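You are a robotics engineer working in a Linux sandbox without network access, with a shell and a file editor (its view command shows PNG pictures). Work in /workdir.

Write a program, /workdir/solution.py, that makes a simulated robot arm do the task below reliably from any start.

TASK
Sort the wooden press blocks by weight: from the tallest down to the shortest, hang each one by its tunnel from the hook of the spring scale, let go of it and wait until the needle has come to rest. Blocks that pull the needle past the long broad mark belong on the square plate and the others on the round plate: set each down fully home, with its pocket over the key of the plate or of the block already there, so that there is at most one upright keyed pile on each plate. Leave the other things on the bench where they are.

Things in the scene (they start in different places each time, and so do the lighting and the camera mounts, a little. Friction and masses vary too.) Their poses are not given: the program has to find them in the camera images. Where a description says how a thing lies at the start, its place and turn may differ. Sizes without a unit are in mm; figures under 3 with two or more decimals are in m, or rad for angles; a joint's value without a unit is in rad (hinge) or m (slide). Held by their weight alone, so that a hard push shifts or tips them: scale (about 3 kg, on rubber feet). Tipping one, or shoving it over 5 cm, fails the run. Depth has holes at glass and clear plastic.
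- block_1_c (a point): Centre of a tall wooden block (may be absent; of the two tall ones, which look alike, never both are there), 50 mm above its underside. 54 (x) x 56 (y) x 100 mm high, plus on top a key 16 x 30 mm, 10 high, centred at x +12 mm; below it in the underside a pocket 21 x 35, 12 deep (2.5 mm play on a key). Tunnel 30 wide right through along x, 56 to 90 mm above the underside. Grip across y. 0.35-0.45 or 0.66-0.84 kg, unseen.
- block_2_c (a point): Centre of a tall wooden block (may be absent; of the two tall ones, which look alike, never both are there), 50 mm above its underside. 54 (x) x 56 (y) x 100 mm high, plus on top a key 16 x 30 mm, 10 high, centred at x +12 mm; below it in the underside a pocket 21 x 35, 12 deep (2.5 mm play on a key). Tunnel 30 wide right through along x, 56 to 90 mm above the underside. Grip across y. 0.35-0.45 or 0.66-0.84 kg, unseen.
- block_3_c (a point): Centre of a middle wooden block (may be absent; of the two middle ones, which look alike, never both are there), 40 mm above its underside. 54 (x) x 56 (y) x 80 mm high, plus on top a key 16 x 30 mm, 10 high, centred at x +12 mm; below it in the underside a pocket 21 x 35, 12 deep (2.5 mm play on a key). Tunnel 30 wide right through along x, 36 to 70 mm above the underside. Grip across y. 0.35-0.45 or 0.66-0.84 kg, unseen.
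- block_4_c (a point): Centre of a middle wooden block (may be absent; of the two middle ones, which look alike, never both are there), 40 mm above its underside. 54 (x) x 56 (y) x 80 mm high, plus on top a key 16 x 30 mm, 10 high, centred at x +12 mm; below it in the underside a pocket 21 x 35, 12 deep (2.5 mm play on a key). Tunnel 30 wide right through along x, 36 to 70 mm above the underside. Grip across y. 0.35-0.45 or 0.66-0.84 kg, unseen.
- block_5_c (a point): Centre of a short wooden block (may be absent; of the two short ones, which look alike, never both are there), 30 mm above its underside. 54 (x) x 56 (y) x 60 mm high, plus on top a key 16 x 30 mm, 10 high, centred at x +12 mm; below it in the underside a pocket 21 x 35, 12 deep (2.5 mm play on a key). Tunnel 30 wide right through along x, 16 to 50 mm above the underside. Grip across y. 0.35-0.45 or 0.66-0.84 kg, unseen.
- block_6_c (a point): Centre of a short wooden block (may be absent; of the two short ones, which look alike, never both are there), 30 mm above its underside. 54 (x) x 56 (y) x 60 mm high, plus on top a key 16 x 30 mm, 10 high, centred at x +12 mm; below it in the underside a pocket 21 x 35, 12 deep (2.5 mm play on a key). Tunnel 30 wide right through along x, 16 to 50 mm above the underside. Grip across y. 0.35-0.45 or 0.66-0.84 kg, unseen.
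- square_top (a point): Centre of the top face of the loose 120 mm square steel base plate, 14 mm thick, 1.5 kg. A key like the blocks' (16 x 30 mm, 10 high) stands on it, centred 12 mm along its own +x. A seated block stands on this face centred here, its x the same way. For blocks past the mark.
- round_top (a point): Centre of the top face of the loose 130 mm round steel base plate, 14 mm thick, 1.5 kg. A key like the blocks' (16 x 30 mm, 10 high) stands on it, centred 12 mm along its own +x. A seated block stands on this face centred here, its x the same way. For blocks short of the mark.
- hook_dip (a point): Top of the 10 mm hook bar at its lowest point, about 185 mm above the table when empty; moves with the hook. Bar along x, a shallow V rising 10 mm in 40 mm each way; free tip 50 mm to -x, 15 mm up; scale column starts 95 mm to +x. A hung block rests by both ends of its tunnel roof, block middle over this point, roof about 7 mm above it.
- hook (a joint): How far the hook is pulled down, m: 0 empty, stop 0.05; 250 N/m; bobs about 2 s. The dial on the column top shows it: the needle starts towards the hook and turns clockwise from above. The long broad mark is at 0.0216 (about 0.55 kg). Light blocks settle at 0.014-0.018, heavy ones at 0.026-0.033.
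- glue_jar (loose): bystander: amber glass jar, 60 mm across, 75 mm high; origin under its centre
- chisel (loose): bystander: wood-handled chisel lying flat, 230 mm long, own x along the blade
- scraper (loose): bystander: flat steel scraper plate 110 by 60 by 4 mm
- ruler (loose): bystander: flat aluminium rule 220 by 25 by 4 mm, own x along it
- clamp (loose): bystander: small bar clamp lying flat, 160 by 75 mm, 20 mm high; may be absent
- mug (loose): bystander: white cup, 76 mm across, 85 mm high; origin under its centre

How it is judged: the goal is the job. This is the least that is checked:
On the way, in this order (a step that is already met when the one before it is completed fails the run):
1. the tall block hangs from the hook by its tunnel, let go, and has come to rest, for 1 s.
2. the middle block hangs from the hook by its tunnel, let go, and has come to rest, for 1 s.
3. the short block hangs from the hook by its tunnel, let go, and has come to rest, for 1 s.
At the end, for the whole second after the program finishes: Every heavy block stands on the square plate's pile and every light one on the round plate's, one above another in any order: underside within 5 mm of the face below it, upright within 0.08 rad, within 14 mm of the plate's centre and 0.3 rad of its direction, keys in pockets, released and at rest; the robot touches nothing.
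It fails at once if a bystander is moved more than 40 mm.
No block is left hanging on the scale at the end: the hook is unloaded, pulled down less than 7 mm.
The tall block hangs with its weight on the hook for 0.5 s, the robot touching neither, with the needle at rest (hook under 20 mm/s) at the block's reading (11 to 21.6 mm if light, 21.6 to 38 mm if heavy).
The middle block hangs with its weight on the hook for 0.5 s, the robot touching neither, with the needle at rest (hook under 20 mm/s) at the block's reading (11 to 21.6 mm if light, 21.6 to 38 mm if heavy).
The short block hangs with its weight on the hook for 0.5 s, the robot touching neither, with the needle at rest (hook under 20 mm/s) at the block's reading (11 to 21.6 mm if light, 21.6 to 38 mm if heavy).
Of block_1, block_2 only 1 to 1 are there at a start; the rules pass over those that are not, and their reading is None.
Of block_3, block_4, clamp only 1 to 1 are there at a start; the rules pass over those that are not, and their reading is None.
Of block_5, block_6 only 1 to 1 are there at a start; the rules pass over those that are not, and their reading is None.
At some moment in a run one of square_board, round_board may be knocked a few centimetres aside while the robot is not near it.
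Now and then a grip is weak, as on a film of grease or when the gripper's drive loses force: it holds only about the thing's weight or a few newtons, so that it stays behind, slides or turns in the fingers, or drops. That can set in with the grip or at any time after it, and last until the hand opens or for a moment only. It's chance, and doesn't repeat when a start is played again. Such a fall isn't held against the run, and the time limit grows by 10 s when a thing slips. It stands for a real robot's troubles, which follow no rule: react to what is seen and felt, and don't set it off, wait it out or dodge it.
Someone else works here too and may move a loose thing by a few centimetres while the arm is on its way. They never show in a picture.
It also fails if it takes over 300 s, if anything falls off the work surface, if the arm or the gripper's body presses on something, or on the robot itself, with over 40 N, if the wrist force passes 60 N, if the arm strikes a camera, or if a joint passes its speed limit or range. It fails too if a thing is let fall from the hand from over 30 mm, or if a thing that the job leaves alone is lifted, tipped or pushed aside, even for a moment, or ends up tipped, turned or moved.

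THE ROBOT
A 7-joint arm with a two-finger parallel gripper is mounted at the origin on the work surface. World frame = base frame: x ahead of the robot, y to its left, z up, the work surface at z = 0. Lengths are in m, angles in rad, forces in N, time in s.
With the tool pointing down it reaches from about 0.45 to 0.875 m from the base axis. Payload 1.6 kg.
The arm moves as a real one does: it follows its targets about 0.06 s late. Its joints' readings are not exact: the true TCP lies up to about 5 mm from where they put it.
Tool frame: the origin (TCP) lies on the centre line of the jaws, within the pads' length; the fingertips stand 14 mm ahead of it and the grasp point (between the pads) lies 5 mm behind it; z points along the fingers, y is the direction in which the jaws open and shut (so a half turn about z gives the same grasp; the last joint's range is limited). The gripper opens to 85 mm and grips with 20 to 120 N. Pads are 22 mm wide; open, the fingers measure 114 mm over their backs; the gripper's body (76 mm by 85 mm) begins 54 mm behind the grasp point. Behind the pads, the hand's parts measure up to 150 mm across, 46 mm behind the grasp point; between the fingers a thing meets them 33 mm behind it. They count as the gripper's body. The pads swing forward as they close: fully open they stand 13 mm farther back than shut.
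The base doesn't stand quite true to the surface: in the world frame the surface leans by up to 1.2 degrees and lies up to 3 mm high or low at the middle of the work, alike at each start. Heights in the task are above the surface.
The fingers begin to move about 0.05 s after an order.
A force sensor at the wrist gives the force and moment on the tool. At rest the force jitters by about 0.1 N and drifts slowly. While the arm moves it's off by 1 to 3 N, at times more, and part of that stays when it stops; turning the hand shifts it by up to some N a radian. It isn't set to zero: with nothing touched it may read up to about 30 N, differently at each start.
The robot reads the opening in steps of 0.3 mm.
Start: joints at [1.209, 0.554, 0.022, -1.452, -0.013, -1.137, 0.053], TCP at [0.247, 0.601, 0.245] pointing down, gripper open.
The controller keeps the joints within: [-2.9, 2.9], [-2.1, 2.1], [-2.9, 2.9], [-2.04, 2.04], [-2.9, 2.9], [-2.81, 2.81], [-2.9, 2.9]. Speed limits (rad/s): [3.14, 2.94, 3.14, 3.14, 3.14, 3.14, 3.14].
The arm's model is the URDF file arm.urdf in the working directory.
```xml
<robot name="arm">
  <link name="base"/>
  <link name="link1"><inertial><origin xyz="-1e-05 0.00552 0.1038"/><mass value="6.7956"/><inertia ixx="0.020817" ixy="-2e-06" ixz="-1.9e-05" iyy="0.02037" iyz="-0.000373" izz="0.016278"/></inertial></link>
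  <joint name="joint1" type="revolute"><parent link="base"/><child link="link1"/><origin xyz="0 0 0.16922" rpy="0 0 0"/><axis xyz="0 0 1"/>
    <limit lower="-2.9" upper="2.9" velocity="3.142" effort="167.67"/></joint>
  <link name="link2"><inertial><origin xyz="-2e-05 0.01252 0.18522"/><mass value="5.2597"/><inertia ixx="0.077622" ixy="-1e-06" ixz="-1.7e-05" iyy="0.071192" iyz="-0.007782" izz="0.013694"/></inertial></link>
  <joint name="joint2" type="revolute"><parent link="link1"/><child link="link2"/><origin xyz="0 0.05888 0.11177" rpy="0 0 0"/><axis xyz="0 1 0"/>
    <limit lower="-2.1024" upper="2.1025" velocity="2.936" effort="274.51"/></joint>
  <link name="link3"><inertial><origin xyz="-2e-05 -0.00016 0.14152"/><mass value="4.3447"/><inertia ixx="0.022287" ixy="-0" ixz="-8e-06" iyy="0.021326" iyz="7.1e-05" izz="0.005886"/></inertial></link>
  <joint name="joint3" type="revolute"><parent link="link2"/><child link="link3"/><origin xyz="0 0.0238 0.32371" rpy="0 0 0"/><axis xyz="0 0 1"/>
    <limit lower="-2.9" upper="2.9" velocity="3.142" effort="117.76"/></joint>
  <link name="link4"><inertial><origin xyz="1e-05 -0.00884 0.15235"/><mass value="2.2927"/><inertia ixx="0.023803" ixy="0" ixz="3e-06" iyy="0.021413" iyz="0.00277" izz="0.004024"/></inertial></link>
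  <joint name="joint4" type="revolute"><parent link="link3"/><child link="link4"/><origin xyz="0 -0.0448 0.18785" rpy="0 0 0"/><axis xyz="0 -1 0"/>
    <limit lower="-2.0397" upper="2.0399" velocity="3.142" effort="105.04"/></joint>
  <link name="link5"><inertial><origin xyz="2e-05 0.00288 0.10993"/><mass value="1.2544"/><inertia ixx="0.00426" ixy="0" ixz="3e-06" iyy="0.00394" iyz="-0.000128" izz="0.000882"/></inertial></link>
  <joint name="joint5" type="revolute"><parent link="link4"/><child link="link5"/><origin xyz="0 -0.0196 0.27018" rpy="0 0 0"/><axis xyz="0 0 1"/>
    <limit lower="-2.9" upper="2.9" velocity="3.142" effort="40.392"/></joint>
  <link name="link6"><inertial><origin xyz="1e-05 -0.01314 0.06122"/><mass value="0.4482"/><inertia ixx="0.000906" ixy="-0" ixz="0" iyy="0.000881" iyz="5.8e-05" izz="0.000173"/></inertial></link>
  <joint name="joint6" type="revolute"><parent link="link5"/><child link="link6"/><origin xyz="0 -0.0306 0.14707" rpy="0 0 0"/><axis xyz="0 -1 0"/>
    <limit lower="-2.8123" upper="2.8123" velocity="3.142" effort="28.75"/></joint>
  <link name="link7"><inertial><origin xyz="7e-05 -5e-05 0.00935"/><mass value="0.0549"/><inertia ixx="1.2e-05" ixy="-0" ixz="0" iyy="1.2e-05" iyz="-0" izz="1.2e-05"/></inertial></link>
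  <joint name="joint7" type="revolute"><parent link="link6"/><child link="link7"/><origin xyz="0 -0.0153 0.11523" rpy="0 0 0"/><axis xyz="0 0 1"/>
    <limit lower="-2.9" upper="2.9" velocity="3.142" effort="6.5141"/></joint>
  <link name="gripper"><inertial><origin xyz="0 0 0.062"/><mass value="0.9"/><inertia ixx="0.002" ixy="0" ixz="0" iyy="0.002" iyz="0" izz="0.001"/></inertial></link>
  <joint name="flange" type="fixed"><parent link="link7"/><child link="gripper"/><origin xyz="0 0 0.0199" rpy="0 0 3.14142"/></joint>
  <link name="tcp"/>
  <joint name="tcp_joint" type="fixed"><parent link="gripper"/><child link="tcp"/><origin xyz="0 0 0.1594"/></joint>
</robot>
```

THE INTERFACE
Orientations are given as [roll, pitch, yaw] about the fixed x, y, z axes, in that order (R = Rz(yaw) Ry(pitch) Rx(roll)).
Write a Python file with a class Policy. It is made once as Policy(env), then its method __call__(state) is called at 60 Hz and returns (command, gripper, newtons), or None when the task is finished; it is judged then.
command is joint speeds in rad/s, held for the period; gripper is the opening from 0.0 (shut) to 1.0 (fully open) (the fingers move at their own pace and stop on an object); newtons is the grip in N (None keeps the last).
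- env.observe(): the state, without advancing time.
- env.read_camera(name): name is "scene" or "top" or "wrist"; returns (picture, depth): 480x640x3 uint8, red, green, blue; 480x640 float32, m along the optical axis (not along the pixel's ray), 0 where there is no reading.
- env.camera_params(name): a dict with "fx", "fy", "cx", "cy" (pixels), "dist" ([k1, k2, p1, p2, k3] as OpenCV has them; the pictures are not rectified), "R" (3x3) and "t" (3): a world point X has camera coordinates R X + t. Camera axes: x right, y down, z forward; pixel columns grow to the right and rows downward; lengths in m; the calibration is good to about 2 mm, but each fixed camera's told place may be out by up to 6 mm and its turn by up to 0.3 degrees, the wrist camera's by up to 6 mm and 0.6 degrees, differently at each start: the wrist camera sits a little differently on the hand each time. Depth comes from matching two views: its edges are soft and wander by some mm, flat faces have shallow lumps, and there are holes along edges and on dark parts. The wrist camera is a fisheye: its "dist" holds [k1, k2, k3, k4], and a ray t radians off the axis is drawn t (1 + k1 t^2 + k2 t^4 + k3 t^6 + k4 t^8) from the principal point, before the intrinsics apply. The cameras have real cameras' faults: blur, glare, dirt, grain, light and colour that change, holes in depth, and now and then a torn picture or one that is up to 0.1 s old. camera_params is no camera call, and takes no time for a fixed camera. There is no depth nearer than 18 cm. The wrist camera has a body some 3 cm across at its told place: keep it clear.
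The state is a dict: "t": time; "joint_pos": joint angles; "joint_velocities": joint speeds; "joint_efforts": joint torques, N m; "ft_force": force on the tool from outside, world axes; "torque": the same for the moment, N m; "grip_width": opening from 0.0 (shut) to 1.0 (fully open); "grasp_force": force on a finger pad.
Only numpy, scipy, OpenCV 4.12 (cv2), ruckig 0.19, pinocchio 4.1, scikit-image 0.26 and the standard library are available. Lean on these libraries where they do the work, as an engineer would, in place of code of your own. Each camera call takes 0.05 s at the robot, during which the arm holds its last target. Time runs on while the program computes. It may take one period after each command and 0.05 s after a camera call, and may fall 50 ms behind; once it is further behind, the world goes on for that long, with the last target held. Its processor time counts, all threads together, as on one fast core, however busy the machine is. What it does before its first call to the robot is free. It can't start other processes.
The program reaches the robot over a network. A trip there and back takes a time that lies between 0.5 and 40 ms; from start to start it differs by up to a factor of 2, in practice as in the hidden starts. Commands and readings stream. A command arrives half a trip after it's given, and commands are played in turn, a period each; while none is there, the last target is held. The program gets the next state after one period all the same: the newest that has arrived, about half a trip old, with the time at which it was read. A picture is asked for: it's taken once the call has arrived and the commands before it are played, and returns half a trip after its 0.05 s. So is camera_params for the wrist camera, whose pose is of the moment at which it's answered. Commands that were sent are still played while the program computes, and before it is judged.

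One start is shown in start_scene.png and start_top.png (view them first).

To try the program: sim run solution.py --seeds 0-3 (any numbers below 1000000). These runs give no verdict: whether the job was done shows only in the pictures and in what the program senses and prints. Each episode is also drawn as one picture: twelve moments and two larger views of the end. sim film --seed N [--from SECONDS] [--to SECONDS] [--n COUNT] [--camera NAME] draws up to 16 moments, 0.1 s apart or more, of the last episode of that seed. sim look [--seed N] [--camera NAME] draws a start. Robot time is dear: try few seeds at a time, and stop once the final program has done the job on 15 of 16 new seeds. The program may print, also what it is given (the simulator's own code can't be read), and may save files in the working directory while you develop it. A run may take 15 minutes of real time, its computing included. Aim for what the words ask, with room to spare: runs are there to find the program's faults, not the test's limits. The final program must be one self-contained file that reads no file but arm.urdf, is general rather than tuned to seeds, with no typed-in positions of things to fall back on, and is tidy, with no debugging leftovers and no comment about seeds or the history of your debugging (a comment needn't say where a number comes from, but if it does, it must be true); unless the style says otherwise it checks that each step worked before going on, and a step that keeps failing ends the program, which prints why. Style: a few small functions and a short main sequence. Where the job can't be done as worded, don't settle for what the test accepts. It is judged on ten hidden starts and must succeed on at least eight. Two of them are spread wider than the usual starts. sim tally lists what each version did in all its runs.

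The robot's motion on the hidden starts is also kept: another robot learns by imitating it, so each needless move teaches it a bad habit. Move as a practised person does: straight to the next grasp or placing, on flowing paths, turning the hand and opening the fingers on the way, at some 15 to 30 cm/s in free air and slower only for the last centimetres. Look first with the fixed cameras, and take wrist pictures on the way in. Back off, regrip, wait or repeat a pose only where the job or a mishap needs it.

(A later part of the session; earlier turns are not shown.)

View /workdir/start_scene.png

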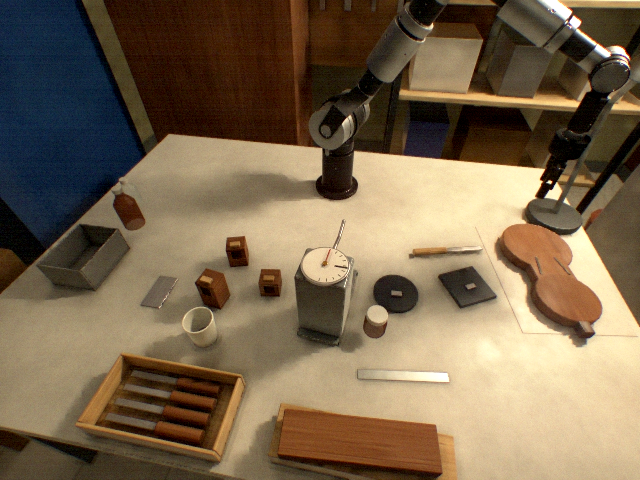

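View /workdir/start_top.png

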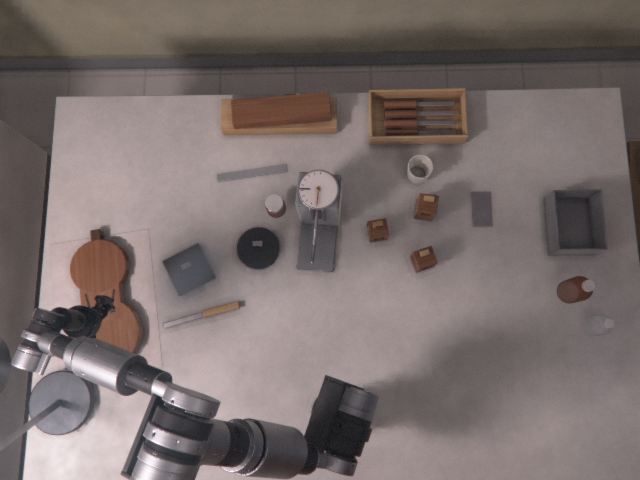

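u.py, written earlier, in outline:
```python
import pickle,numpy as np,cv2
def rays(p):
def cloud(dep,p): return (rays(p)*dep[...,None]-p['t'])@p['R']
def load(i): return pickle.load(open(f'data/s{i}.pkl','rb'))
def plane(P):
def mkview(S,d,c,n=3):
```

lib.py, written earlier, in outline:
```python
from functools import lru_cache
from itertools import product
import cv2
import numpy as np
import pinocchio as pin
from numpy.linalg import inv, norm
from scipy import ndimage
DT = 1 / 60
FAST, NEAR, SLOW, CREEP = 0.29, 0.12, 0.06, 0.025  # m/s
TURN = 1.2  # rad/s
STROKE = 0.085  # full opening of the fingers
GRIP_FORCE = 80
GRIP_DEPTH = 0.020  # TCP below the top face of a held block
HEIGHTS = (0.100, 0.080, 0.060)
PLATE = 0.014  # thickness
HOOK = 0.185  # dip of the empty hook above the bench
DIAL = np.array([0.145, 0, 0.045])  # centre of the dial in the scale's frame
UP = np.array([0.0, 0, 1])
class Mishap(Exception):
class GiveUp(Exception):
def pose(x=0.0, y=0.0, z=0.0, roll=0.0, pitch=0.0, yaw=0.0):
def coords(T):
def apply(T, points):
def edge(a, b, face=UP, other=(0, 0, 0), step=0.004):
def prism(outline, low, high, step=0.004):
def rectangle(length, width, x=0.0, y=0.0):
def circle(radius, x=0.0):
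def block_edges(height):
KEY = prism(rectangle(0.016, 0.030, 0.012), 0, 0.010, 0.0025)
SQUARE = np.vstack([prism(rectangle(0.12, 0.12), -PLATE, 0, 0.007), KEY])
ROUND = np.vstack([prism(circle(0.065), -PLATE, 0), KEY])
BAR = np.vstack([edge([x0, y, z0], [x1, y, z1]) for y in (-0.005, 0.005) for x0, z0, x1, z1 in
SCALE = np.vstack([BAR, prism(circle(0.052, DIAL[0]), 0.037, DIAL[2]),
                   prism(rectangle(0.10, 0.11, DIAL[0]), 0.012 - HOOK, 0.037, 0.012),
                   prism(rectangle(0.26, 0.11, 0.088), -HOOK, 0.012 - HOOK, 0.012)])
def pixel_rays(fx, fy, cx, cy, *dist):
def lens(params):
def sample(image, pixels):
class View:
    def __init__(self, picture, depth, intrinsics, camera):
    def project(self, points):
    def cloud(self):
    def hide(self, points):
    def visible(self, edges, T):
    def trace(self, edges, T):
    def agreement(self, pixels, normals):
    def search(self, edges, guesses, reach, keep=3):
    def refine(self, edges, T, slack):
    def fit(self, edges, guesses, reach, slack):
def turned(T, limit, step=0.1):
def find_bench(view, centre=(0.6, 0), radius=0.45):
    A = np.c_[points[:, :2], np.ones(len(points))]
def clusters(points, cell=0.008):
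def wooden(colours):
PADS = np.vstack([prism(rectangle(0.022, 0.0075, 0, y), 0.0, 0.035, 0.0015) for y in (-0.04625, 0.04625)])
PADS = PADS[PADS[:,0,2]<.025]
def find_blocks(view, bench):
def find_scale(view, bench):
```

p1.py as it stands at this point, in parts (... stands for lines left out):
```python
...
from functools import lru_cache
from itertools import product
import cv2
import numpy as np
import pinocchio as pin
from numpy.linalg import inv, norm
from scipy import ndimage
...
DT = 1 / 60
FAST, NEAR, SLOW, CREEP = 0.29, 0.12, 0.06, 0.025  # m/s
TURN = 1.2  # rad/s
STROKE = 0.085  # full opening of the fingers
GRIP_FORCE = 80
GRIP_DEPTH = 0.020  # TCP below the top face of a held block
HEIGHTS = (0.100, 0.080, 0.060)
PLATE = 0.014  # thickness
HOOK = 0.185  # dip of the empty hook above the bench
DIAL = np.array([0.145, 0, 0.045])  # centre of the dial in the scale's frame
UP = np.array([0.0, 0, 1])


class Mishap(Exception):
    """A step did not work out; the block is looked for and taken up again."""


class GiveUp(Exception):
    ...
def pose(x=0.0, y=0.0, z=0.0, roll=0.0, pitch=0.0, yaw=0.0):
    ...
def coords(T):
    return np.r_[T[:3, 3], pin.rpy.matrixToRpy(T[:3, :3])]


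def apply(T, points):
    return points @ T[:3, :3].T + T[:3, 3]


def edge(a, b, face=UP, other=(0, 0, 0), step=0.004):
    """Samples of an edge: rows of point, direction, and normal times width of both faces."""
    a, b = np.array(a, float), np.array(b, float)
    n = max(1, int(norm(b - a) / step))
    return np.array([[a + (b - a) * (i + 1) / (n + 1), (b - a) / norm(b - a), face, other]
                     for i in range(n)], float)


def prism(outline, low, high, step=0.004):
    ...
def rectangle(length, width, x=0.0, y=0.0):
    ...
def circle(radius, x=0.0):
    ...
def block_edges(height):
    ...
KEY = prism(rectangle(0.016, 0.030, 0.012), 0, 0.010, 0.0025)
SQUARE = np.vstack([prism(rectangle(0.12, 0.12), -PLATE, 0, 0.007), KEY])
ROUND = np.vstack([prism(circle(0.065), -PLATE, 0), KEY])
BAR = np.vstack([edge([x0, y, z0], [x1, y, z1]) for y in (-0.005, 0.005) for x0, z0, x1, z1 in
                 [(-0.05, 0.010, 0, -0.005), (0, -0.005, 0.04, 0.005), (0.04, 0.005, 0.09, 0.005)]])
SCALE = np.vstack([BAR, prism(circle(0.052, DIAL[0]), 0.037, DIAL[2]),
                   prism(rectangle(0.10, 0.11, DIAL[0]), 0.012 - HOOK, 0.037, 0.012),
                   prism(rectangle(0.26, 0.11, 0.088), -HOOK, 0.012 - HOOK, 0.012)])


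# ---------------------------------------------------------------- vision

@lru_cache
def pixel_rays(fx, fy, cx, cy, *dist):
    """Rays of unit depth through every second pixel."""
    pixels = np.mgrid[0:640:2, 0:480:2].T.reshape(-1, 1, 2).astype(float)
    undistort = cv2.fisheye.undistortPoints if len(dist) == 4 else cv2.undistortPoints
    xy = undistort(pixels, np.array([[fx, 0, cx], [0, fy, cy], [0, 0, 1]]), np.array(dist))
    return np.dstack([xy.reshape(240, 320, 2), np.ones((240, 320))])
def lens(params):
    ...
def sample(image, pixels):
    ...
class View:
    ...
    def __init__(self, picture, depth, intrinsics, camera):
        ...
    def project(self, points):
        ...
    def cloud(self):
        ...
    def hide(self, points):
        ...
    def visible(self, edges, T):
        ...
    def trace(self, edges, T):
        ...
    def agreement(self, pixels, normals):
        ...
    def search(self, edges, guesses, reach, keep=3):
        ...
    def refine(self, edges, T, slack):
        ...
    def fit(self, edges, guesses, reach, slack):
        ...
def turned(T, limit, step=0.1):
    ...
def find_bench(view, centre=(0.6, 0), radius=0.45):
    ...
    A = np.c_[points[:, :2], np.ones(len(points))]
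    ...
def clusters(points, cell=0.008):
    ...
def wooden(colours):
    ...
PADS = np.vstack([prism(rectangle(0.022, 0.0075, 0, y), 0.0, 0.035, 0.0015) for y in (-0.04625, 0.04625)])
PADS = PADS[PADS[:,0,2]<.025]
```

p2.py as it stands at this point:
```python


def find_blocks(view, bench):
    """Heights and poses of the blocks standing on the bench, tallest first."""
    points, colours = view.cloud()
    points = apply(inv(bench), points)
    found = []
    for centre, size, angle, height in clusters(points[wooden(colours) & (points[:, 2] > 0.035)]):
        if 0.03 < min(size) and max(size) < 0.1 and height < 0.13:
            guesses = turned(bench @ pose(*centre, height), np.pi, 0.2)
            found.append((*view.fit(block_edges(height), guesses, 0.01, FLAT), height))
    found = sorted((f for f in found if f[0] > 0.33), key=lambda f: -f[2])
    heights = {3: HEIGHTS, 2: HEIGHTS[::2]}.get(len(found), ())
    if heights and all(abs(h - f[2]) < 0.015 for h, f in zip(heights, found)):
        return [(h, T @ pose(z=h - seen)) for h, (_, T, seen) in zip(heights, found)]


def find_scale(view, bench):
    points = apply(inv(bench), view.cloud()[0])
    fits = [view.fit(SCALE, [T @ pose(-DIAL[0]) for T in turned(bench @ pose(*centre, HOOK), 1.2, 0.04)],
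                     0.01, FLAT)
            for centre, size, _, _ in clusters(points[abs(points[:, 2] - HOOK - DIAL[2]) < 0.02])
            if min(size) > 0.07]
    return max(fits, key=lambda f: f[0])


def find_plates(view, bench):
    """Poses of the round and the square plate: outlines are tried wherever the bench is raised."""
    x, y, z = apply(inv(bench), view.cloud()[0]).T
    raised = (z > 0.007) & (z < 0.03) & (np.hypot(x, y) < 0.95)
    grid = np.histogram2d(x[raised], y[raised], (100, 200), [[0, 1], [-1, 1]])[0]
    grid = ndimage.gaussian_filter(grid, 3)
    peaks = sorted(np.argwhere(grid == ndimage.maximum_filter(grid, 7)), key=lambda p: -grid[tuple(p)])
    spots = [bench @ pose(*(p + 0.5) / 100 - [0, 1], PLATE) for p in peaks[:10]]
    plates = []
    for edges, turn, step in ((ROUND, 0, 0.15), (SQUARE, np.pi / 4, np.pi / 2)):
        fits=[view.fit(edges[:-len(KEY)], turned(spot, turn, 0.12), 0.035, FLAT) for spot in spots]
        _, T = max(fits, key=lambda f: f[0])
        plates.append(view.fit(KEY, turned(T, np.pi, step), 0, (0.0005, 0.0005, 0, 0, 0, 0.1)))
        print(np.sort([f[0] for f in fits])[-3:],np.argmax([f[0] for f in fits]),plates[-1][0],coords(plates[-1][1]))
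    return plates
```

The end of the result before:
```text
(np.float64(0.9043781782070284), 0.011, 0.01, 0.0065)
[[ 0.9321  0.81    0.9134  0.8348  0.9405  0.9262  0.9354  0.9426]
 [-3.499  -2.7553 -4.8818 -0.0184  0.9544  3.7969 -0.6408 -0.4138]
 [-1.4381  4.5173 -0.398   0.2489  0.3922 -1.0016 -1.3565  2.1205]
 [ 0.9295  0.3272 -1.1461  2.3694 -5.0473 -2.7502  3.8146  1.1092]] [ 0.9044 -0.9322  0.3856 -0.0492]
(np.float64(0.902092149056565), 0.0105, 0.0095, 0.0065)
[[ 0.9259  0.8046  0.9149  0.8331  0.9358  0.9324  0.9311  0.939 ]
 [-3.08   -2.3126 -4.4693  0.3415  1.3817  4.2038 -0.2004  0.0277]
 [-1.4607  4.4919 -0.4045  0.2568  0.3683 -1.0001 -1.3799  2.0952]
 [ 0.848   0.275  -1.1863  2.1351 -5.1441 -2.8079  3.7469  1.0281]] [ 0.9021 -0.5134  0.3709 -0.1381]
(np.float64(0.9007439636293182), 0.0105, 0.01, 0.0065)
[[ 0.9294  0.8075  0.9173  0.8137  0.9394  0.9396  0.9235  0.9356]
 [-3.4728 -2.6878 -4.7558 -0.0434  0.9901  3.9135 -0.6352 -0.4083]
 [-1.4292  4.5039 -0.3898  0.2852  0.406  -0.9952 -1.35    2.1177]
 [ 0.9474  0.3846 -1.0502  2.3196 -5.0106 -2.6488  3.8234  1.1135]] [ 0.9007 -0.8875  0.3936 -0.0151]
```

```bash
cd /workdir; python3 - <<'E'
s=open('p1.py').read()
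s=s[:s.index('FLAT=(')]
s=s.replace('''UP = np.array([0.0, 0, 1])
''','''MARK = 0.0216  # pull of the hook at the long broad mark
NEEDLE_GAIN = 70.0  # rad of the needle per m of pull
UP = np.array([0.0, 0, 1])

# How far a fit may shift a pose in x, y, z, roll, pitch and yaw.
FLAT = (0.01, 0.01, 0, 0, 0, 0.2)
STANDING = (0.01, 0.01, 0.002, 0.005, 0.005, 0.2)
HELD = (0.005, 0.002, 0.005, 0.01, 0.1, 0.02)
HANGING = (0.005, 0.005, 0.005, 0.1, 0.05, 0.1)
''')
s=s.replace('''

# ---------------------------------------------------------------- vision''','''PADS = np.vstack([e for inner, outer in ((0.0425, 0.049), (-0.0425, -0.049)) for e in (
    edge([-0.009, inner, -0.001], [0.009, inner, -0.001], step=0.001),
    edge([0.0095, inner, -0.001], [0.0095, outer, -0.001], step=0.0005),
    edge([0.0105, outer, 0], [0.0105, outer, 0.014], step=0.002),
    edge([-0.0105, inner, 0], [-0.0105, inner, 0.011], step=0.002))])


# ---------------------------------------------------------------- vision''')
s=s.replace('''def edge(a''','''def corners(*ranges):
    return np.array(list(product(*ranges)))


def edge(a''',1)
open('p1.py','w').write(s)
s=open('p2.py').read()
s=s[:s.index('        fits=[view')]+'''        _, T = best(view.fit(edges[:-len(KEY)], turned(spot, turn, 0.12), 0.035, FLAT) for spot in spots)
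        plates.append(view.fit(KEY, turned(T, np.pi, step), 0, (0.0005, 0.0005, 0, 0, 0, 0.1)))
    return plates


def best(fits):
    return max(fits, key=lambda f: f[0], default=(0, None))
'''
s=s.replace("return max(fits, key=lambda f: f[0])\n","return best(fits)\n")
open('p2.py','w').write(s)
E
cat > p3.py <<'E'


def needle_pull(view, scale):
    """Pull of the hook as the red needle shows it, or None if no needle stands out."""
    angles = np.arange(-0.5, 3.7, 0.02)
    spokes = np.c_[-np.cos(angles), np.sin(angles), 0 * angles][:, None] * np.linspace(0.014, 0.04, 14)[:, None]
    red, green, blue = sample(view.picture, view.project(apply(scale, DIAL + spokes))).mean(1).T
    redness = ndimage.gaussian_filter1d(red / np.median(red) - green / np.median(green), 2)
    note('needle', redness.max(), angles[redness.argmax()], 'mark', angles[red.argmin()])
    if redness.max() > 0.04:
        return angles[redness.argmax()] / NEEDLE_GAIN


# ---------------------------------------------------------------- the arm

class Arm:
    """Hand motions as generators of commands, and the robot's senses."""

    def __init__(self, env):
        self.model = pin.buildModelFromUrdf("arm.urdf")
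        self.data, self.tcp = self.model.createData(), self.model.getFrameId("tcp")
        self.env, self.state = env, env.observe()
        self.target, self.speeds = np.array(self.state["joint_pos"]), np.zeros(7)
        self.opening = STROKE
        self.holding = False
        self.lenses, self.mounts = {}, {}
        for name in ("top", "scene", "wrist"):
            params = env.camera_params(name)
            self.lenses[name] = lens(params)
            self.mounts[name] = inv(pin.SE3(np.array(params["R"]), np.array(params["t"])).homogeneous)
        self.mounts["wrist"] = inv(self.hand()) @ self.mounts["wrist"]

    def hand(self, joints=None):
        joints = np.array(self.state["joint_pos"]) if joints is None else joints
        pin.framesForwardKinematics(self.model, self.data, joints)
        return self.data.oMf[self.tcp].homogeneous * [1, -1, -1, 1]

    def force(self):
        return np.array(self.state["ft_force"])

    def width(self):
        return self.state["grip_width"] * STROKE

    def solve(self, goal, swing):
        """Joints for a hand pose. Near the base the elbow swings aside, which shortens the least reach."""
        joints = self.target.copy()
        stretch = norm(apply(goal, 0.2945 * UP) - 0.281 * UP)  # shoulder to wrist
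        joints[2] += np.clip(np.interp(stretch, [0.42, 0.85], [-1.25, -0.1]) - joints[2], -swing, swing)
        limits = self.model.upperPositionLimit - 0.03
        weights = np.array([1, 1, 1, 0.03, 0.03, 0.3])  # at a joint limit the hand's tilt gives way
        free = np.arange(7) != 2
        for _ in range(4):
            now = self.hand(joints)
            error = np.r_[(goal - now)[:3, 3], pin.log3(goal[:3, :3] @ now[:3, :3].T)] * weights
            J = pin.computeFrameJacobian(self.model, self.data, joints, self.tcp, pin.LOCAL_WORLD_ALIGNED)
            J = J * weights[:, None] * free
            joints += np.linalg.solve(J.T @ J + 1e-6 * np.eye(7), J.T @ error)
            free &= abs(joints) < limits
            joints = joints.clip(-limits, limits)
        return joints

    def command(self, speeds):
        self.speeds = speeds / max(1, abs(speeds).max() / 2.2)
        self.target = self.target + self.speeds * DT
        return self.speeds, self.opening / STROKE, GRIP_FORCE

    def wait(self, seconds):
        for _ in range(round(seconds / DT)):
            yield self.command(np.zeros(7))

    def brake(self):
        while abs(self.speeds).max() > 0.1:
            yield self.command(self.speeds * (1 - 0.1 / abs(self.speeds).max()))

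    def move(self, *legs, until=lambda: False):
        """One smooth stroke through (pose, speed) legs; tells whether `until` cut it short."""
        knots = np.array([coords(T) for T in [self.hand(self.target)] + [leg[0] for leg in legs]])
        knots[:, 5] = np.unwrap(knots[:, 5])
        steps, speeds = np.diff(knots, axis=0), np.array([leg[1] for leg in legs])
        spans = np.maximum(norm(steps[:, :3], axis=1) / speeds, norm(steps[:, 3:], axis=1) / TURN)
        times = np.r_[0, np.cumsum(spans + 1e-6)]
        window = np.hanning(int((0.2 + speeds.max()) / DT))[1:-1]
        ticks = DT * np.arange(2 - len(window), times[-1] / DT + len(window))
        path = [np.convolve(np.interp(ticks, times, k), window / window.sum(), "valid") for k in knots.T]
        for i, point in enumerate(zip(*path)):
            lost = self.holding and self.width() < 0.048
            if lost or until():
                yield from self.brake()
                if lost:
                    raise Mishap("the block slipped out of the fingers")
                return True
            yield self.command((self.solve(pose(*point), min(i * DT, 1) * DT) - self.target) / DT)
        return False

    def grip(self):
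        self.opening = 0
        widths = [self.width()]
        while len(widths) < 15 or np.ptp(widths[-7:]) > 0.0005 and len(widths) < 90:
            yield from self.wait(DT)
            widths.append(self.width())
        note('grip', len(widths), widths[-1], self.state['grasp_force'])
        if not 0.050 < widths[-1] < 0.061:
            raise Mishap("the fingers did not close squarely on the block")
        self.holding = True

    def release(self, opening):
        self.holding, self.opening = False, opening
        for _ in range(60):
            if self.width() < opening - 0.004:
                yield from self.wait(DT)

    def view(self, name):
        picture, depth = self.env.read_camera(name)
        base = self.hand() if name == "wrist" else np.eye(4)
        return View(picture, depth, self.lenses[name], base @ self.mounts[name])

    def look(self):
        """A wrist picture that is surely from after the last move, without the hand's own parts."""
        yield from self.wait(0.17)
        view, gap = self.view("wrist"), self.width() / 2
        for y, z in (((gap, gap + 0.012), -0.008), ((-gap, -gap - 0.012), -0.008), ((-0.07, 0.07), 0.035)):
            view.hide(apply(self.hand(), corners((-0.03, 0.011), y, (z, 0.07))))
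        return view


# ---------------------------------------------------------------- the job

class Thing:
    """A block or a plate."""

    def __init__(self, edges, height, at):
        self.edges, self.height, self.pose = edges, height, at
        self.in_hand = pose(z=GRIP_DEPTH)
        self.pull = None  # reading of the scale

    def points(self):
        return apply(self.pose, self.edges[:, 0])


class Job:
    def __init__(self, arm):
        self.arm = arm

    def run(self):
        yield from self.survey()
        for block in self.blocks:
            yield from self.pick(block)
            yield from self.hang(block)
            yield from self.read_scale(block)
            yield from self.unhook(block)
            yield from self.seat(block, self.piles[int(block.pull > MARK)])
        yield from self.arm.move((pose(z=0.06) @ self.arm.hand(), FAST))

    def survey(self):
        """Find everything with the fixed cameras, and the wrist camera's true place from the pads."""
        arm = self.arm
        for _ in range(5):
            top, scene, wrist = (arm.view(name) for name in ("top", "scene", "wrist"))
            bench, scene_bench = find_bench(top), find_bench(scene)
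            blocks, plates, scale = find_blocks(top, bench), find_plates(top, bench), find_scale(top, bench)
            pads = wrist.fit(PADS, [arm.hand() @ pose(z=z / 1000) for z in range(-8, 9, 2)], 0.008,
                             (0.01, 0.01, 0.01, 0, 0, 0))
            if blocks and min(fit[0] for fit in (*plates, scale, pads)) > 0.35:
                break
            yield from arm.wait(0.1)
        else:
            raise GiveUp("the blocks, the plates and the scale were not all found")
        arm.mounts["wrist"] = inv(pads[1]) @ arm.hand() @ arm.mounts["wrist"]
        note('pads', pads[0], coords(inv(arm.hand()) @ pads[1])[:3])
        self.bench = pose(*(coords(bench) + coords(scene_bench)) / 2)
        self.bench[2, 3] -= apply(self.bench, np.array([0.55, 0, 0]))[2]
        level = self.bench @ inv(bench)
        self.blocks = [Thing(block_edges(h), h, level @ T) for h, T in blocks]
        self.piles = [[Thing(edges, PLATE, level @ fit[1])] for edges, fit in zip((ROUND, SQUARE), plates)]
        self.scale = level @ scale[1]
        score, self.scale_in_scene = scene.fit(SCALE, [scene_bench @ inv(bench) @ scale[1]], 0.03, FLAT)
        note('scene scale', score, coords(inv(self.scale) @ self.scale_in_scene))
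        points = apply(level, top.cloud()[0])
        points = points[(points[:, 2] > 0.035) & (points[:, 2] < 0.15)]
        for block in self.blocks:
            points = points[norm(points[:, :2] - block.pose[:2, 3], axis=1) > 0.055]
        self.clutter = points

    def route(self, start, goal, load=None):
        """Legs of the shortest way between two hand poses over whatever stands in between."""
        others = [t for t in self.blocks + [pile[0] for pile in self.piles] if t is not load]
        points = np.vstack([self.clutter, apply(self.scale, SCALE[:, 0])] + [t.points() for t in others])
        line = np.linspace(coords(start), coords(goal), 41)
        apart = norm(line[:, None, :2] - points[:, :2], axis=2)
        below = load.height - load.in_hand[2, 3] if load else 0.014
        needed = points[:, 2] + 0.02 + np.select([apart < 0.065, apart < 0.1], [below, -0.05], -1)
        floor = np.maximum(needed.max(1), line[:, 2])
        hull = cv2.convexHull(np.c_[range(41), floor].astype("f4"), returnPoints=False)
        line[:, 2] = floor
        chord = np.linspace(floor[0], floor[-1], 41)
        return [(pose(*line[i]), FAST) for i in sorted(hull.ravel()) if floor[i] >= chord[i]] + [(goal, FAST)]

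    def beside_hook(self, mouth, far):
        """Hand pose on the way between the hook's mouth and a far pose that keeps clear of the tip."""
        a, b = (coords(inv(self.scale) @ T) for T in (mouth, far))
        via = a + (b - a) * min(1, 0.07 / (abs(b[1]) + 1e-6))
        via[0], via[2] = min(via[0], a[0] - 0.005), max(via[2], a[2] - 0.01)
        return self.scale @ pose(*via)

    def settled(self, view, T, height):
        """The pose stood upright at this height over the bench as the wrist picture has it."""
        bench = find_bench(view, view.camera[:2, 3], 0.22)
        x, y, _, _, _, yaw = coords(inv(bench) @ T)
        return bench @ pose(x, y, height, yaw=yaw)

    def upright(self, T):
        x, y, z, _, _, yaw = coords(inv(self.bench) @ T)
        return self.bench @ pose(x, y, z, yaw=yaw)

    def locate(self, edges, guess, height, load=None):
        """Pose of a standing thing from a wrist picture, which also shows how the load lies in the hand."""
        for _ in range(3):
            view = yield from self.arm.look()
            if load and not self.see_load(view, load):
                continue
            start = self.settled(view, guess, height)
            for reach, turn, enough in ((0.016, 0.1, 0.5), (0.07, 0.6, 0.35)):
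                score, T = view.fit(edges, turned(start, turn), reach, STANDING)
                note('locate', score, coords(inv(start) @ T), 'bench', coords(inv(guess) @ start)[2:5])
                if score > enough:
                    return self.upright(T)
        raise Mishap("the wrist camera does not see what it should")

    def see_load(self, view, block):
        hand = self.arm.hand()
        score, T = view.fit(block.edges, [hand @ block.in_hand], 0.003, HELD)
        note('load', score, coords(inv(hand) @ T))
        block.in_hand = inv(hand) @ T
        view.hide(apply(T, block.edges[:, 0]))
        return score > 0.3

    def pick(self, block):
        arm = self.arm
        arm.opening = 0.072
        yield from arm.move(*self.route(arm.hand(), block.pose @ pose(z=0.06)))
        block.pose = yield from self.locate(block.edges, block.pose, block.height)
        grasp, rest = block.pose @ inv(block.in_hand), arm.force()
        if (yield from arm.move((grasp @ pose(z=0.045), FAST), (grasp, NEAR), until=lambda: norm(arm.force() - rest) > 12)):
            raise Mishap("the fingers met something on the way down")
        yield from arm.grip()
        self.empty = rest

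    def on_hook(self, block, x, roof, pitch=0.0):
        """Hand pose that has the middle of the tunnel's roof at x and this high over the empty dip."""
        return self.scale @ pose(x, 0, roof, pitch=pitch) @ pose(z=0.010) @ inv(block.in_hand)

    def hang(self, block):
        arm = self.arm
        mouth, lifted = self.on_hook(block, *THREAD[0]), pose(z=0.03) @ arm.hand()
        yield from arm.move((lifted, NEAR), *self.route(lifted, self.beside_hook(mouth, lifted), block), (mouth, FAST))
        self.scale = yield from self.locate(SCALE, self.scale, HOOK, block)
        rest = arm.force()
        note('weight', self.empty - rest)
        if (yield from arm.move(*[(self.on_hook(block, *p), 0.09) for p in THREAD], until=lambda: norm(arm.force() - rest) > 8)):
            raise Mishap("the block caught on the hook")
        yield from arm.move((self.on_hook(block, 0, 0.007 - 0.016), SLOW))
        note('lowered', arm.force() - rest)
        yield from arm.release(STROKE)

    def read_scale(self, block):
        arm = self.arm
        for _ in range(14):
            pull = needle_pull(arm.view("scene"), self.scale_in_scene)
            view = yield from arm.look()
            score, block.pose = view.fit(block.edges, [self.scale @ pose(z=0.017 - pull)], 0.006, HANGING)
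            note('hanging', pull, score, coords(inv(self.scale) @ block.pose))
        block.pull = pull

    def unhook(self, block):
        arm = self.arm
        block.in_hand = pose(z=GRIP_DEPTH)
        x, y, z = coords(inv(self.scale) @ block.pose)[:3]
        yield from arm.move((self.scale @ pose(x, y, z - GRIP_DEPTH), SLOW))
        yield from arm.grip()

    def seat(self, block, pile):
        arm, support = self.arm, pile[-1]

        def above(x, z):
            return support.pose @ pose(x, 0, block.height + z) @ inv(block.in_hand)

        out = [self.on_hook(block, *p) for p in THREAD[::-1]]
        via = self.beside_hook(out[-1], above(-0.025, 0.04))
        yield from arm.move(*[(T, 0.09) for T in out], *self.route(via, above(-0.025, 0.04), block))
        support.pose = yield from self.locate(support.edges, support.pose, sum(t.height for t in pile), block)
        rest = arm.force()
        yield from arm.move((above(0, 0.022), NEAR), (above(0, 0.014), SLOW), (above(0, -0.005), 0.015), until=lambda: arm.force()[2] - rest[2] > 4)
        gap = (inv(above(0, 0)) @ arm.hand())[2, 3]
        note('seated', gap, arm.force() - rest)
        if gap > 0.005:
            raise Mishap("the pocket missed the key")
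        yield from arm.release(0.072)
        block.pose = support.pose @ pose(z=block.height)
        pile.append(block)


THREAD = [(-0.092, 0.036, 0.2), (-0.05, 0.027, 0.2), (-0.022, 0.019, 0.1), (0, 0.015, 0.0)]


class Policy:
    def __init__(self, env):
        self.arm = Arm(env)
        self.steps = Job(self.arm).run()

    def __call__(self, state):
        self.arm.state = state
        try:
            return next(self.steps, None)
        except (GiveUp, Mishap) as reason:
            print("stopped:", reason)
            return None
E
cat > devtail.py <<'E'


import pickle, os, time
np.set_printoptions(precision=4, suppress=True, linewidth=200)
REC = {'views': [], 'fits': [], 'log': []}
NOW = [0]
def note(*a):
    print('%.2f' % NOW[0], *[round(float(x), 4) if isinstance(x, (float, np.floating)) else x for x in a])
_vi, _vf, _pc = View.__init__, View.fit, Policy.__call__
def vi(s, pic, dep, l, c):
    _vi(s, pic, dep, l, c); s.n = len(REC['views']); REC['views'].append((pic, dep, l, c, NOW[0]))
def vf(s, e, g, r, sl):
    o = _vf(s, e, g, r, sl)
    if s.n > 2: REC['fits'].append((s.n, e, g, r, sl, o, np.packbits(s.free)))
    return o
def pc(s, st):
    NOW[0] = st['t']
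    if 'name' not in REC:
        REC['name'] = '%06d' % (abs(st['ft_force'][0]) * 1e6 % 1e6); print('REC', REC['name'])
    try: o = _pc(s, st)
    except Exception:
        import traceback; print(traceback.format_exc()); o = None
    REC['log'].append(np.r_[st['t'], st['joint_pos'], s.arm.target, st['ft_force'], st['grip_width'] * 85, st['grasp_force'], coords(s.arm.hand()), coords(s.arm.hand(s.arm.target))])
    if o is None: pickle.dump(REC, open('data/r_%s.pkl' % REC['name'], 'wb'))
    return o
View.__init__, View.fit, Policy.__call__ = vi, vf, pc
E
cat > go.sh <<'E'
cat p1.py p2.py p3.py > lib.py; cat lib.py devtail.py $2 > dev.py
sim run dev.py --seeds $1 > out.txt 2>&1; cat out.txt >> all.txt
awk '/^seed/{s=$2; sub(":","",s)} /REC/{print "mv data/r_"$2".pkl data/run"s".pkl"}' out.txt | sh
E
cat > show.py <<'E'
from u import *
import lib as S,sys
R=pickle.load(open(f'data/run{sys.argv[1]}.pkl','rb'));ims=[];last=-9
t0,t1=(map(float,sys.argv[2:4])) if len(sys.argv)>2 else (0,999)
for n,v in enumerate(R['views']):
    f=[x for x in R['fits'] if x[0]==n]
    if n<3 or not t0<=v[4]<=t1 or (len(sys.argv)==2 and (len(v[2])!=8 or v[4]-last<1.5)): continue
    last=v[4];V=S.View(*v[:4])
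    if f: V.free=np.unpackbits(f[0][6]).reshape(480,640)
    im=draw(S,V,[(x[1],x[5][1]) for x in f],2,(180,40,500,370));cv2.putText(im,'%.1f '%v[4]+' '.join('%.2f'%x[5][0] for x in f),(5,20),0,.7,(0,0,255),2);ims.append(im)
ims=ims[:9]
while len(ims)%3: ims.append(ims[0]*0)
cv2.imwrite('pics/a.png',np.vstack([np.hstack(ims[k:k+3]) for k in range(0,len(ims),3)]))
E
time sh go.sh 0; cat out.txt; python3 show.py 0
```

```text
seed 0: stopped at 37.85 s: the program stopped with an error, or used up its computing time (37.85 s, 0.42 s of it while the program computed)
  peaks (forces smoothed over 0.04 s; joint_speed as a share of its limit): {'wrist_N': 9.11, 'joint_speed': 0.42}
  printed:
    Traceback (most recent call last):
      File "/workdir/dev.py", line 652, in pc
        if o is None: pickle.dump(REC, open('data/r_%s.pkl' % REC['name'], 'wb'))
                      ~~~~~~~~~~~^^^^^^^^^^^^^^^^^^^^^^^^^^^^^^^^^^^^^^^^^^^^^^^^
    OSError: [Errno 27] File too large
    REC 628965
    0.00 pads 0.9217 [-0.0031 -0.0015  0.0019]
    0.00 scene scale 0.4643 [-0.0065 -0.0059  0.0086  0.0003  0.0033  0.0243]
    4.65 locate 0.8518 [-0.0028 -0.0064 -0.0007 -0.0045 -0.0002 -0.0087] bench [-0.0016  0.0068 -0.0007]
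    5.94 grip 18 0.0548 84.7907
    8.21 load 0.8448 [-0.0001 -0.0003  0.0209  0.0018  0.0019 -0.0095]
    8.21 locate 0.5721 [-0.0027 -0.0051  0.0005  0.0025  0.0006 -0.0023] bench [-0.0023  0.0104 -0.0003]
    8.21 weight [ 0.4901 -0.4362  4.6886]
    10.26 lowered [ 1.187  -0.0588  3.889 ]
    10.51 needle 0.1744 1.22 mark 1.54
    10.72 hanging 0.0174 0.7233 [ 0.0008  0.0001 -0.0003 -0.006   0.0121 -0.0058]
    10.72 needle 0.1939 1.16 mark 1.54
    10.99 hanging 0.0166 0.7179 [ 0.0009  0.0001 -0.0001 -0.0062  0.0126 -0.0056]
    10.99 needle 0.2301 1.16 mark 1.54
    11.26 hanging 0.0166 0.73 [ 0.0009  0.0001 -0.0001 -0.0062  0.0124 -0.0061]
    11.26 needle 0.2399 1.16 mark 1.54
    11.53 hanging 0.0166 0.7161 [ 0.0009  0.0001 -0.0001 -0.0061  0.0123 -0.0063]
    11.53 needle 0.2302 1.16 mark 1.54
    11.80 hanging 0.0166 0.724 [ 0.0009  0.0001 -0.0008 -0.0065  0.0136 -0.0035]
    11.80 needle 0.2184 1.16 mark 1.54
    12.07 hanging 0.0166 0.7272 [ 0.0009  0.0001 -0.0002 -0.0062  0.0124 -0.0052]
    12.07 needle 0.2144 1.16 mark 1.54
    12.33 hanging 0.0166 0.7229 [ 0.0009  0.0001 -0.0002 -0.0063  0.0128 -0.0063]
    12.33 needle 0.214 1.16 mark 1.54
    12.61 hanging 0.0166 0.7268 [ 0.0009  0.0001 -0.0003 -0.0062  0.0127 -0.0052]
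    12.61 needle 0.2303 1.16 mark 1.54
    12.88 hanging 0.0166 0.7179 [ 0.0008  0.0001 -0.0007 -0.0065  0.0129 -0.0033]
    12.88 needle 0.2298 1.16 mark 1.54
    13.14 hanging 0.0166 0.7203 [ 0.0009  0.0001 -0.0003 -0.0064  0.0126 -0.0056]
    13.14 needle 0.2175 1.16 mark 1.54
    13.41 hanging 0.0166 0.7224 [ 0.0009  0.0001 -0.0004 -0.0061  0.0127 -0.0049]
    13.41 needle 0.2083 1.16 mark 1.54
    13.68 hanging 0.0166 0.7226 [ 0.0009  0.0001 -0.0001 -0.006   0.0125 -0.0063]
    13.68 needle 0.2127 1.16 mark 1.54
    13.95 hanging 0.0166 0.7183 [ 0.0009  0.0001 -0.0002 -0.0062  0.0123 -0.0057]
    13.95 needle 0.2331 1.16 mark 1.54
    14.22 hanging 0.0166 0.7228 [ 0.0008  0.0001 -0.0005 -0.0064  0.0126 -0.0045]
    14.87 grip 24 0.0548 86.5872
    17.60 load 0.7856 [ 0.0005 -0.0001  0.0197 -0.001   0.0084 -0.0044]
    17.60 locate 0.9145 [-0.0015 -0.0023 -0.001  -0.002  -0.0015 -0.027 ] bench [-0.0029  0.0114 -0.0007]
    19.00 seated 0.0028 [-1.0688 -0.4826  5.1274]
    21.82 locate 0.836 [-0.0026 -0.006  -0.0008 -0.0037 -0.0003 -0.0042] bench [-0.0012  0.0037 -0.0011]
    23.10 grip 18 0.0548 85.4613
    25.12 load 0.8263 [-0.0009 -0.0005  0.02    0.0014  0.0035 -0.0025]
    25.12 locate 0.5763 [-0.0003 -0.0001  0.0001  0.0004  0.0005 -0.0004] bench [-0.0005  0.0052 -0.0015]
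    25.12 weight [0.6098 0.6535 8.3696]
    27.11 lowered [1.8166 0.483  4.1894]
    27.36 needle 0.1436 2.88 mark 1.54
    27.57 hanging 0.0411 0.7246 [-0.0005 -0.0005 -0.0119 -0.0151  0.008   0.0213]
    27.57 needle 0.152 2.02 mark 1.54
    27.84 hanging 0.0289 0.741 [ 0.0005  0.0002 -0.0136 -0.02    0.0224  0.0039]
    27.84 needle 0.1673 1.96 mark 1.54
    28.11 hanging 0.028 0.7321 [ 0.0006  0.0002 -0.0156 -0.0199  0.0226  0.004 ]
    28.11 needle 0.1838 2.22 mark 1.54
    28.38 hanging 0.0317 0.7342 [ 0.0004  0.0001 -0.0145 -0.0197  0.0208  0.0057]
    28.38 needle 0.223 2.22 mark 1.54
    28.65 hanging 0.0317 0.7633 [ 0.0004  0.0001 -0.0138 -0.0195  0.0199  0.0056]
    28.65 needle 0.2134 2.14 mark 1.54
    28.92 hanging 0.0306 0.7563 [ 0.0004  0.0001 -0.0145 -0.0197  0.0196  0.0059]
    28.92 needle 0.209 2.16 mark 1.54
    29.18 hanging 0.0309 0.7501 [ 0.0004  0.0001 -0.0146 -0.0196  0.0199  0.0075]
    29.18 needle 0.2063 2.18 mark 1.54
    29.45 hanging 0.0311 0.7502 [ 0.0004  0.0001 -0.0144 -0.0192  0.02    0.0062]
    29.45 needle 0.2266 2.16 mark 1.54
    29.73 hanging 0.0309 0.7541 [ 0.0004  0.0001 -0.0144 -0.0195  0.0204  0.0066]
    29.73 needle 0.2304 2.16 mark 1.54
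    29.99 hanging 0.0309 0.7497 [ 0.0004  0.0001 -0.0144 -0.0192  0.0202  0.0064]
    29.99 needle 0.2241 2.16 mark 1.54
    30.26 hanging 0.0309 0.7504 [ 0.0004  0.0001 -0.0144 -0.0191  0.0201  0.0067]
    30.26 needle 0.2194 2.16 mark 1.54
    30.52 hanging 0.0309 0.754 [ 0.0004  0.0001 -0.0145 -0.0197  0.0201  0.0078]
    30.52 needle 0.1942 2.16 mark 1.54
    30.80 hanging 0.0309 0.7543 [ 0.0004  0.0001 -0.0145 -0.0193  0.0201  0.0065]
    30.80 needle 0.2082 2.16 mark 1.54
    31.07 hanging 0.0309 0.7519 [ 0.0004  0.0001 -0.0145 -0.0196  0.0202  0.0072]
    31.97 grip 24 0.0548 87.8767
    35.58 load 0.8003 [ 0.0006 -0.0002  0.0215 -0.0042  0.0084 -0.0028]
    35.58 locate 0.8879 [-0.002  -0.0013 -0.001  -0.0019 -0.0009 -0.0063] bench [-0.0042  0.0092  0.0013]
    37.03 seated 0.0025 [-3.0996 -0.8644 10.3754]
seed 0 drawn, picture: /workdir/pics/film_9_0.png
1 run
mv: cannot stat 'data/r_o.pkl': No such file or directory

real	1m56.756s
user	0m0.054s
sys	0m0.025s
Traceback (most recent call last):
  File "/workdir/show.py", line 3, in <module>
    R=pickle.load(open(f'data/run{sys.argv[1]}.pkl','rb'));ims=[];last=-9
_pickle.UnpicklingError: pickle data was truncated
```

View /workdir/pics/film_9_0.png

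```bash
cd /workdir; ls -la data; df -h . | tail -1
```

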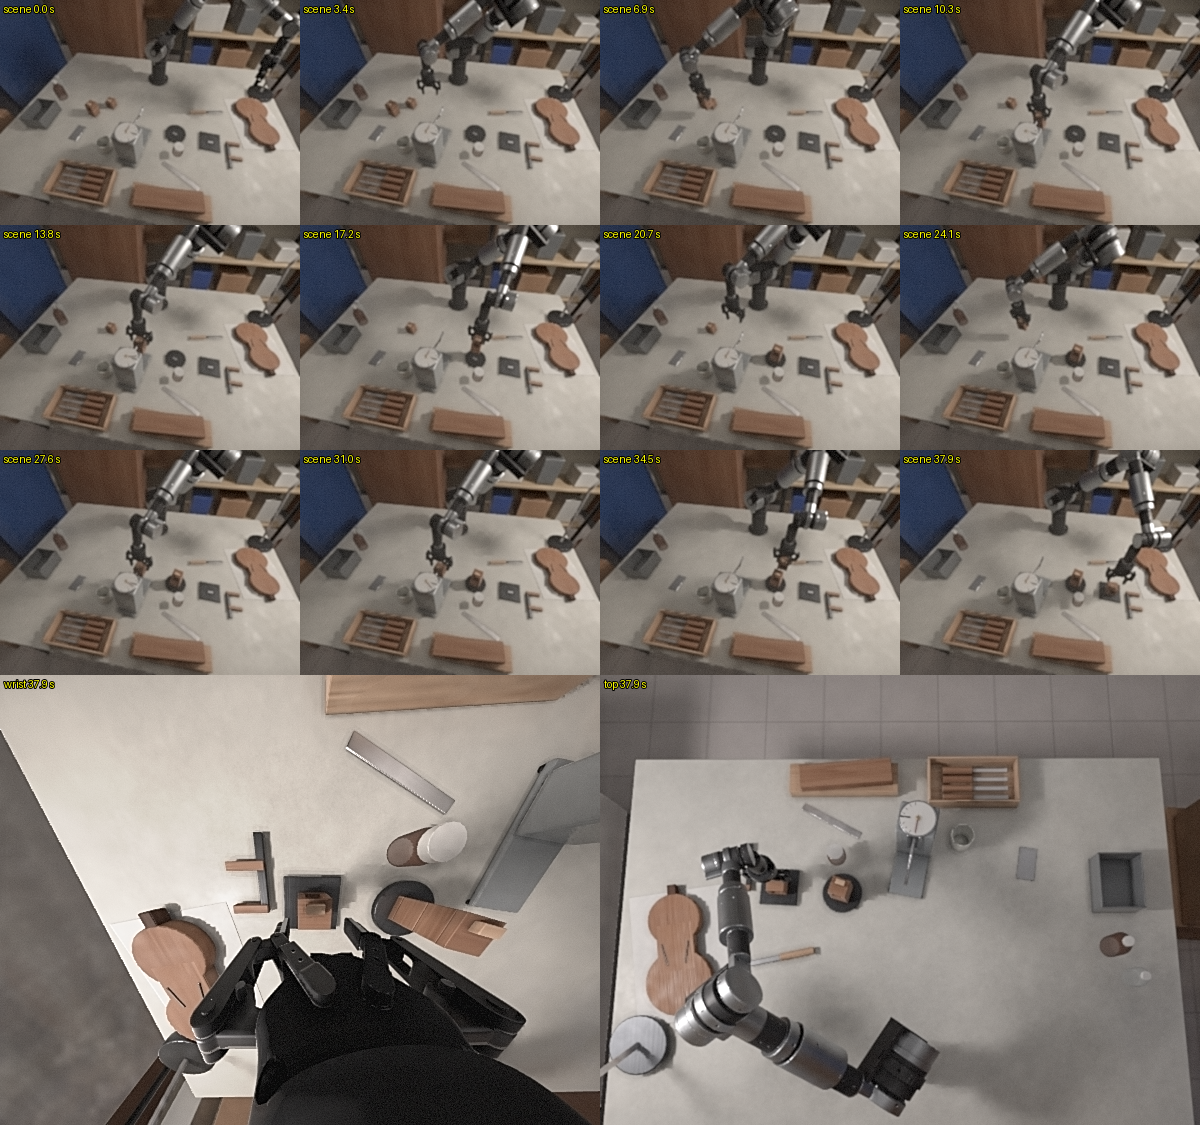

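```text
total 216776
drwxr-xr-x 2 agent agent     4096 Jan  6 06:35 .
drwxr-xr-x 4 agent agent     4096 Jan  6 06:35 ..
-rw-r--r-- 1 agent agent 67108864 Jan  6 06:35 run0.pkl
-rw-r--r-- 1 agent agent 19356077 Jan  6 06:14 s0.pkl
-rw-r--r-- 1 agent agent 19356077 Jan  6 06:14 s1.pkl
-rw-r--r-- 1 agent agent 19356077 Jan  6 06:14 s2.pkl
-rw-r--r-- 1 agent agent 19356077 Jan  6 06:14 s3.pkl
-rw-r--r-- 1 agent agent 19356077 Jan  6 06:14 s4.pkl
-rw-r--r-- 1 agent agent 19356077 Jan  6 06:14 s5.pkl
-rw-r--r-- 1 agent agent 19356077 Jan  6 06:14 s6.pkl
-rw-r--r-- 1 agent agent 19356077 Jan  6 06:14 s7.pkl
/dev/vda        252G  2.2G   80G   3% /
```

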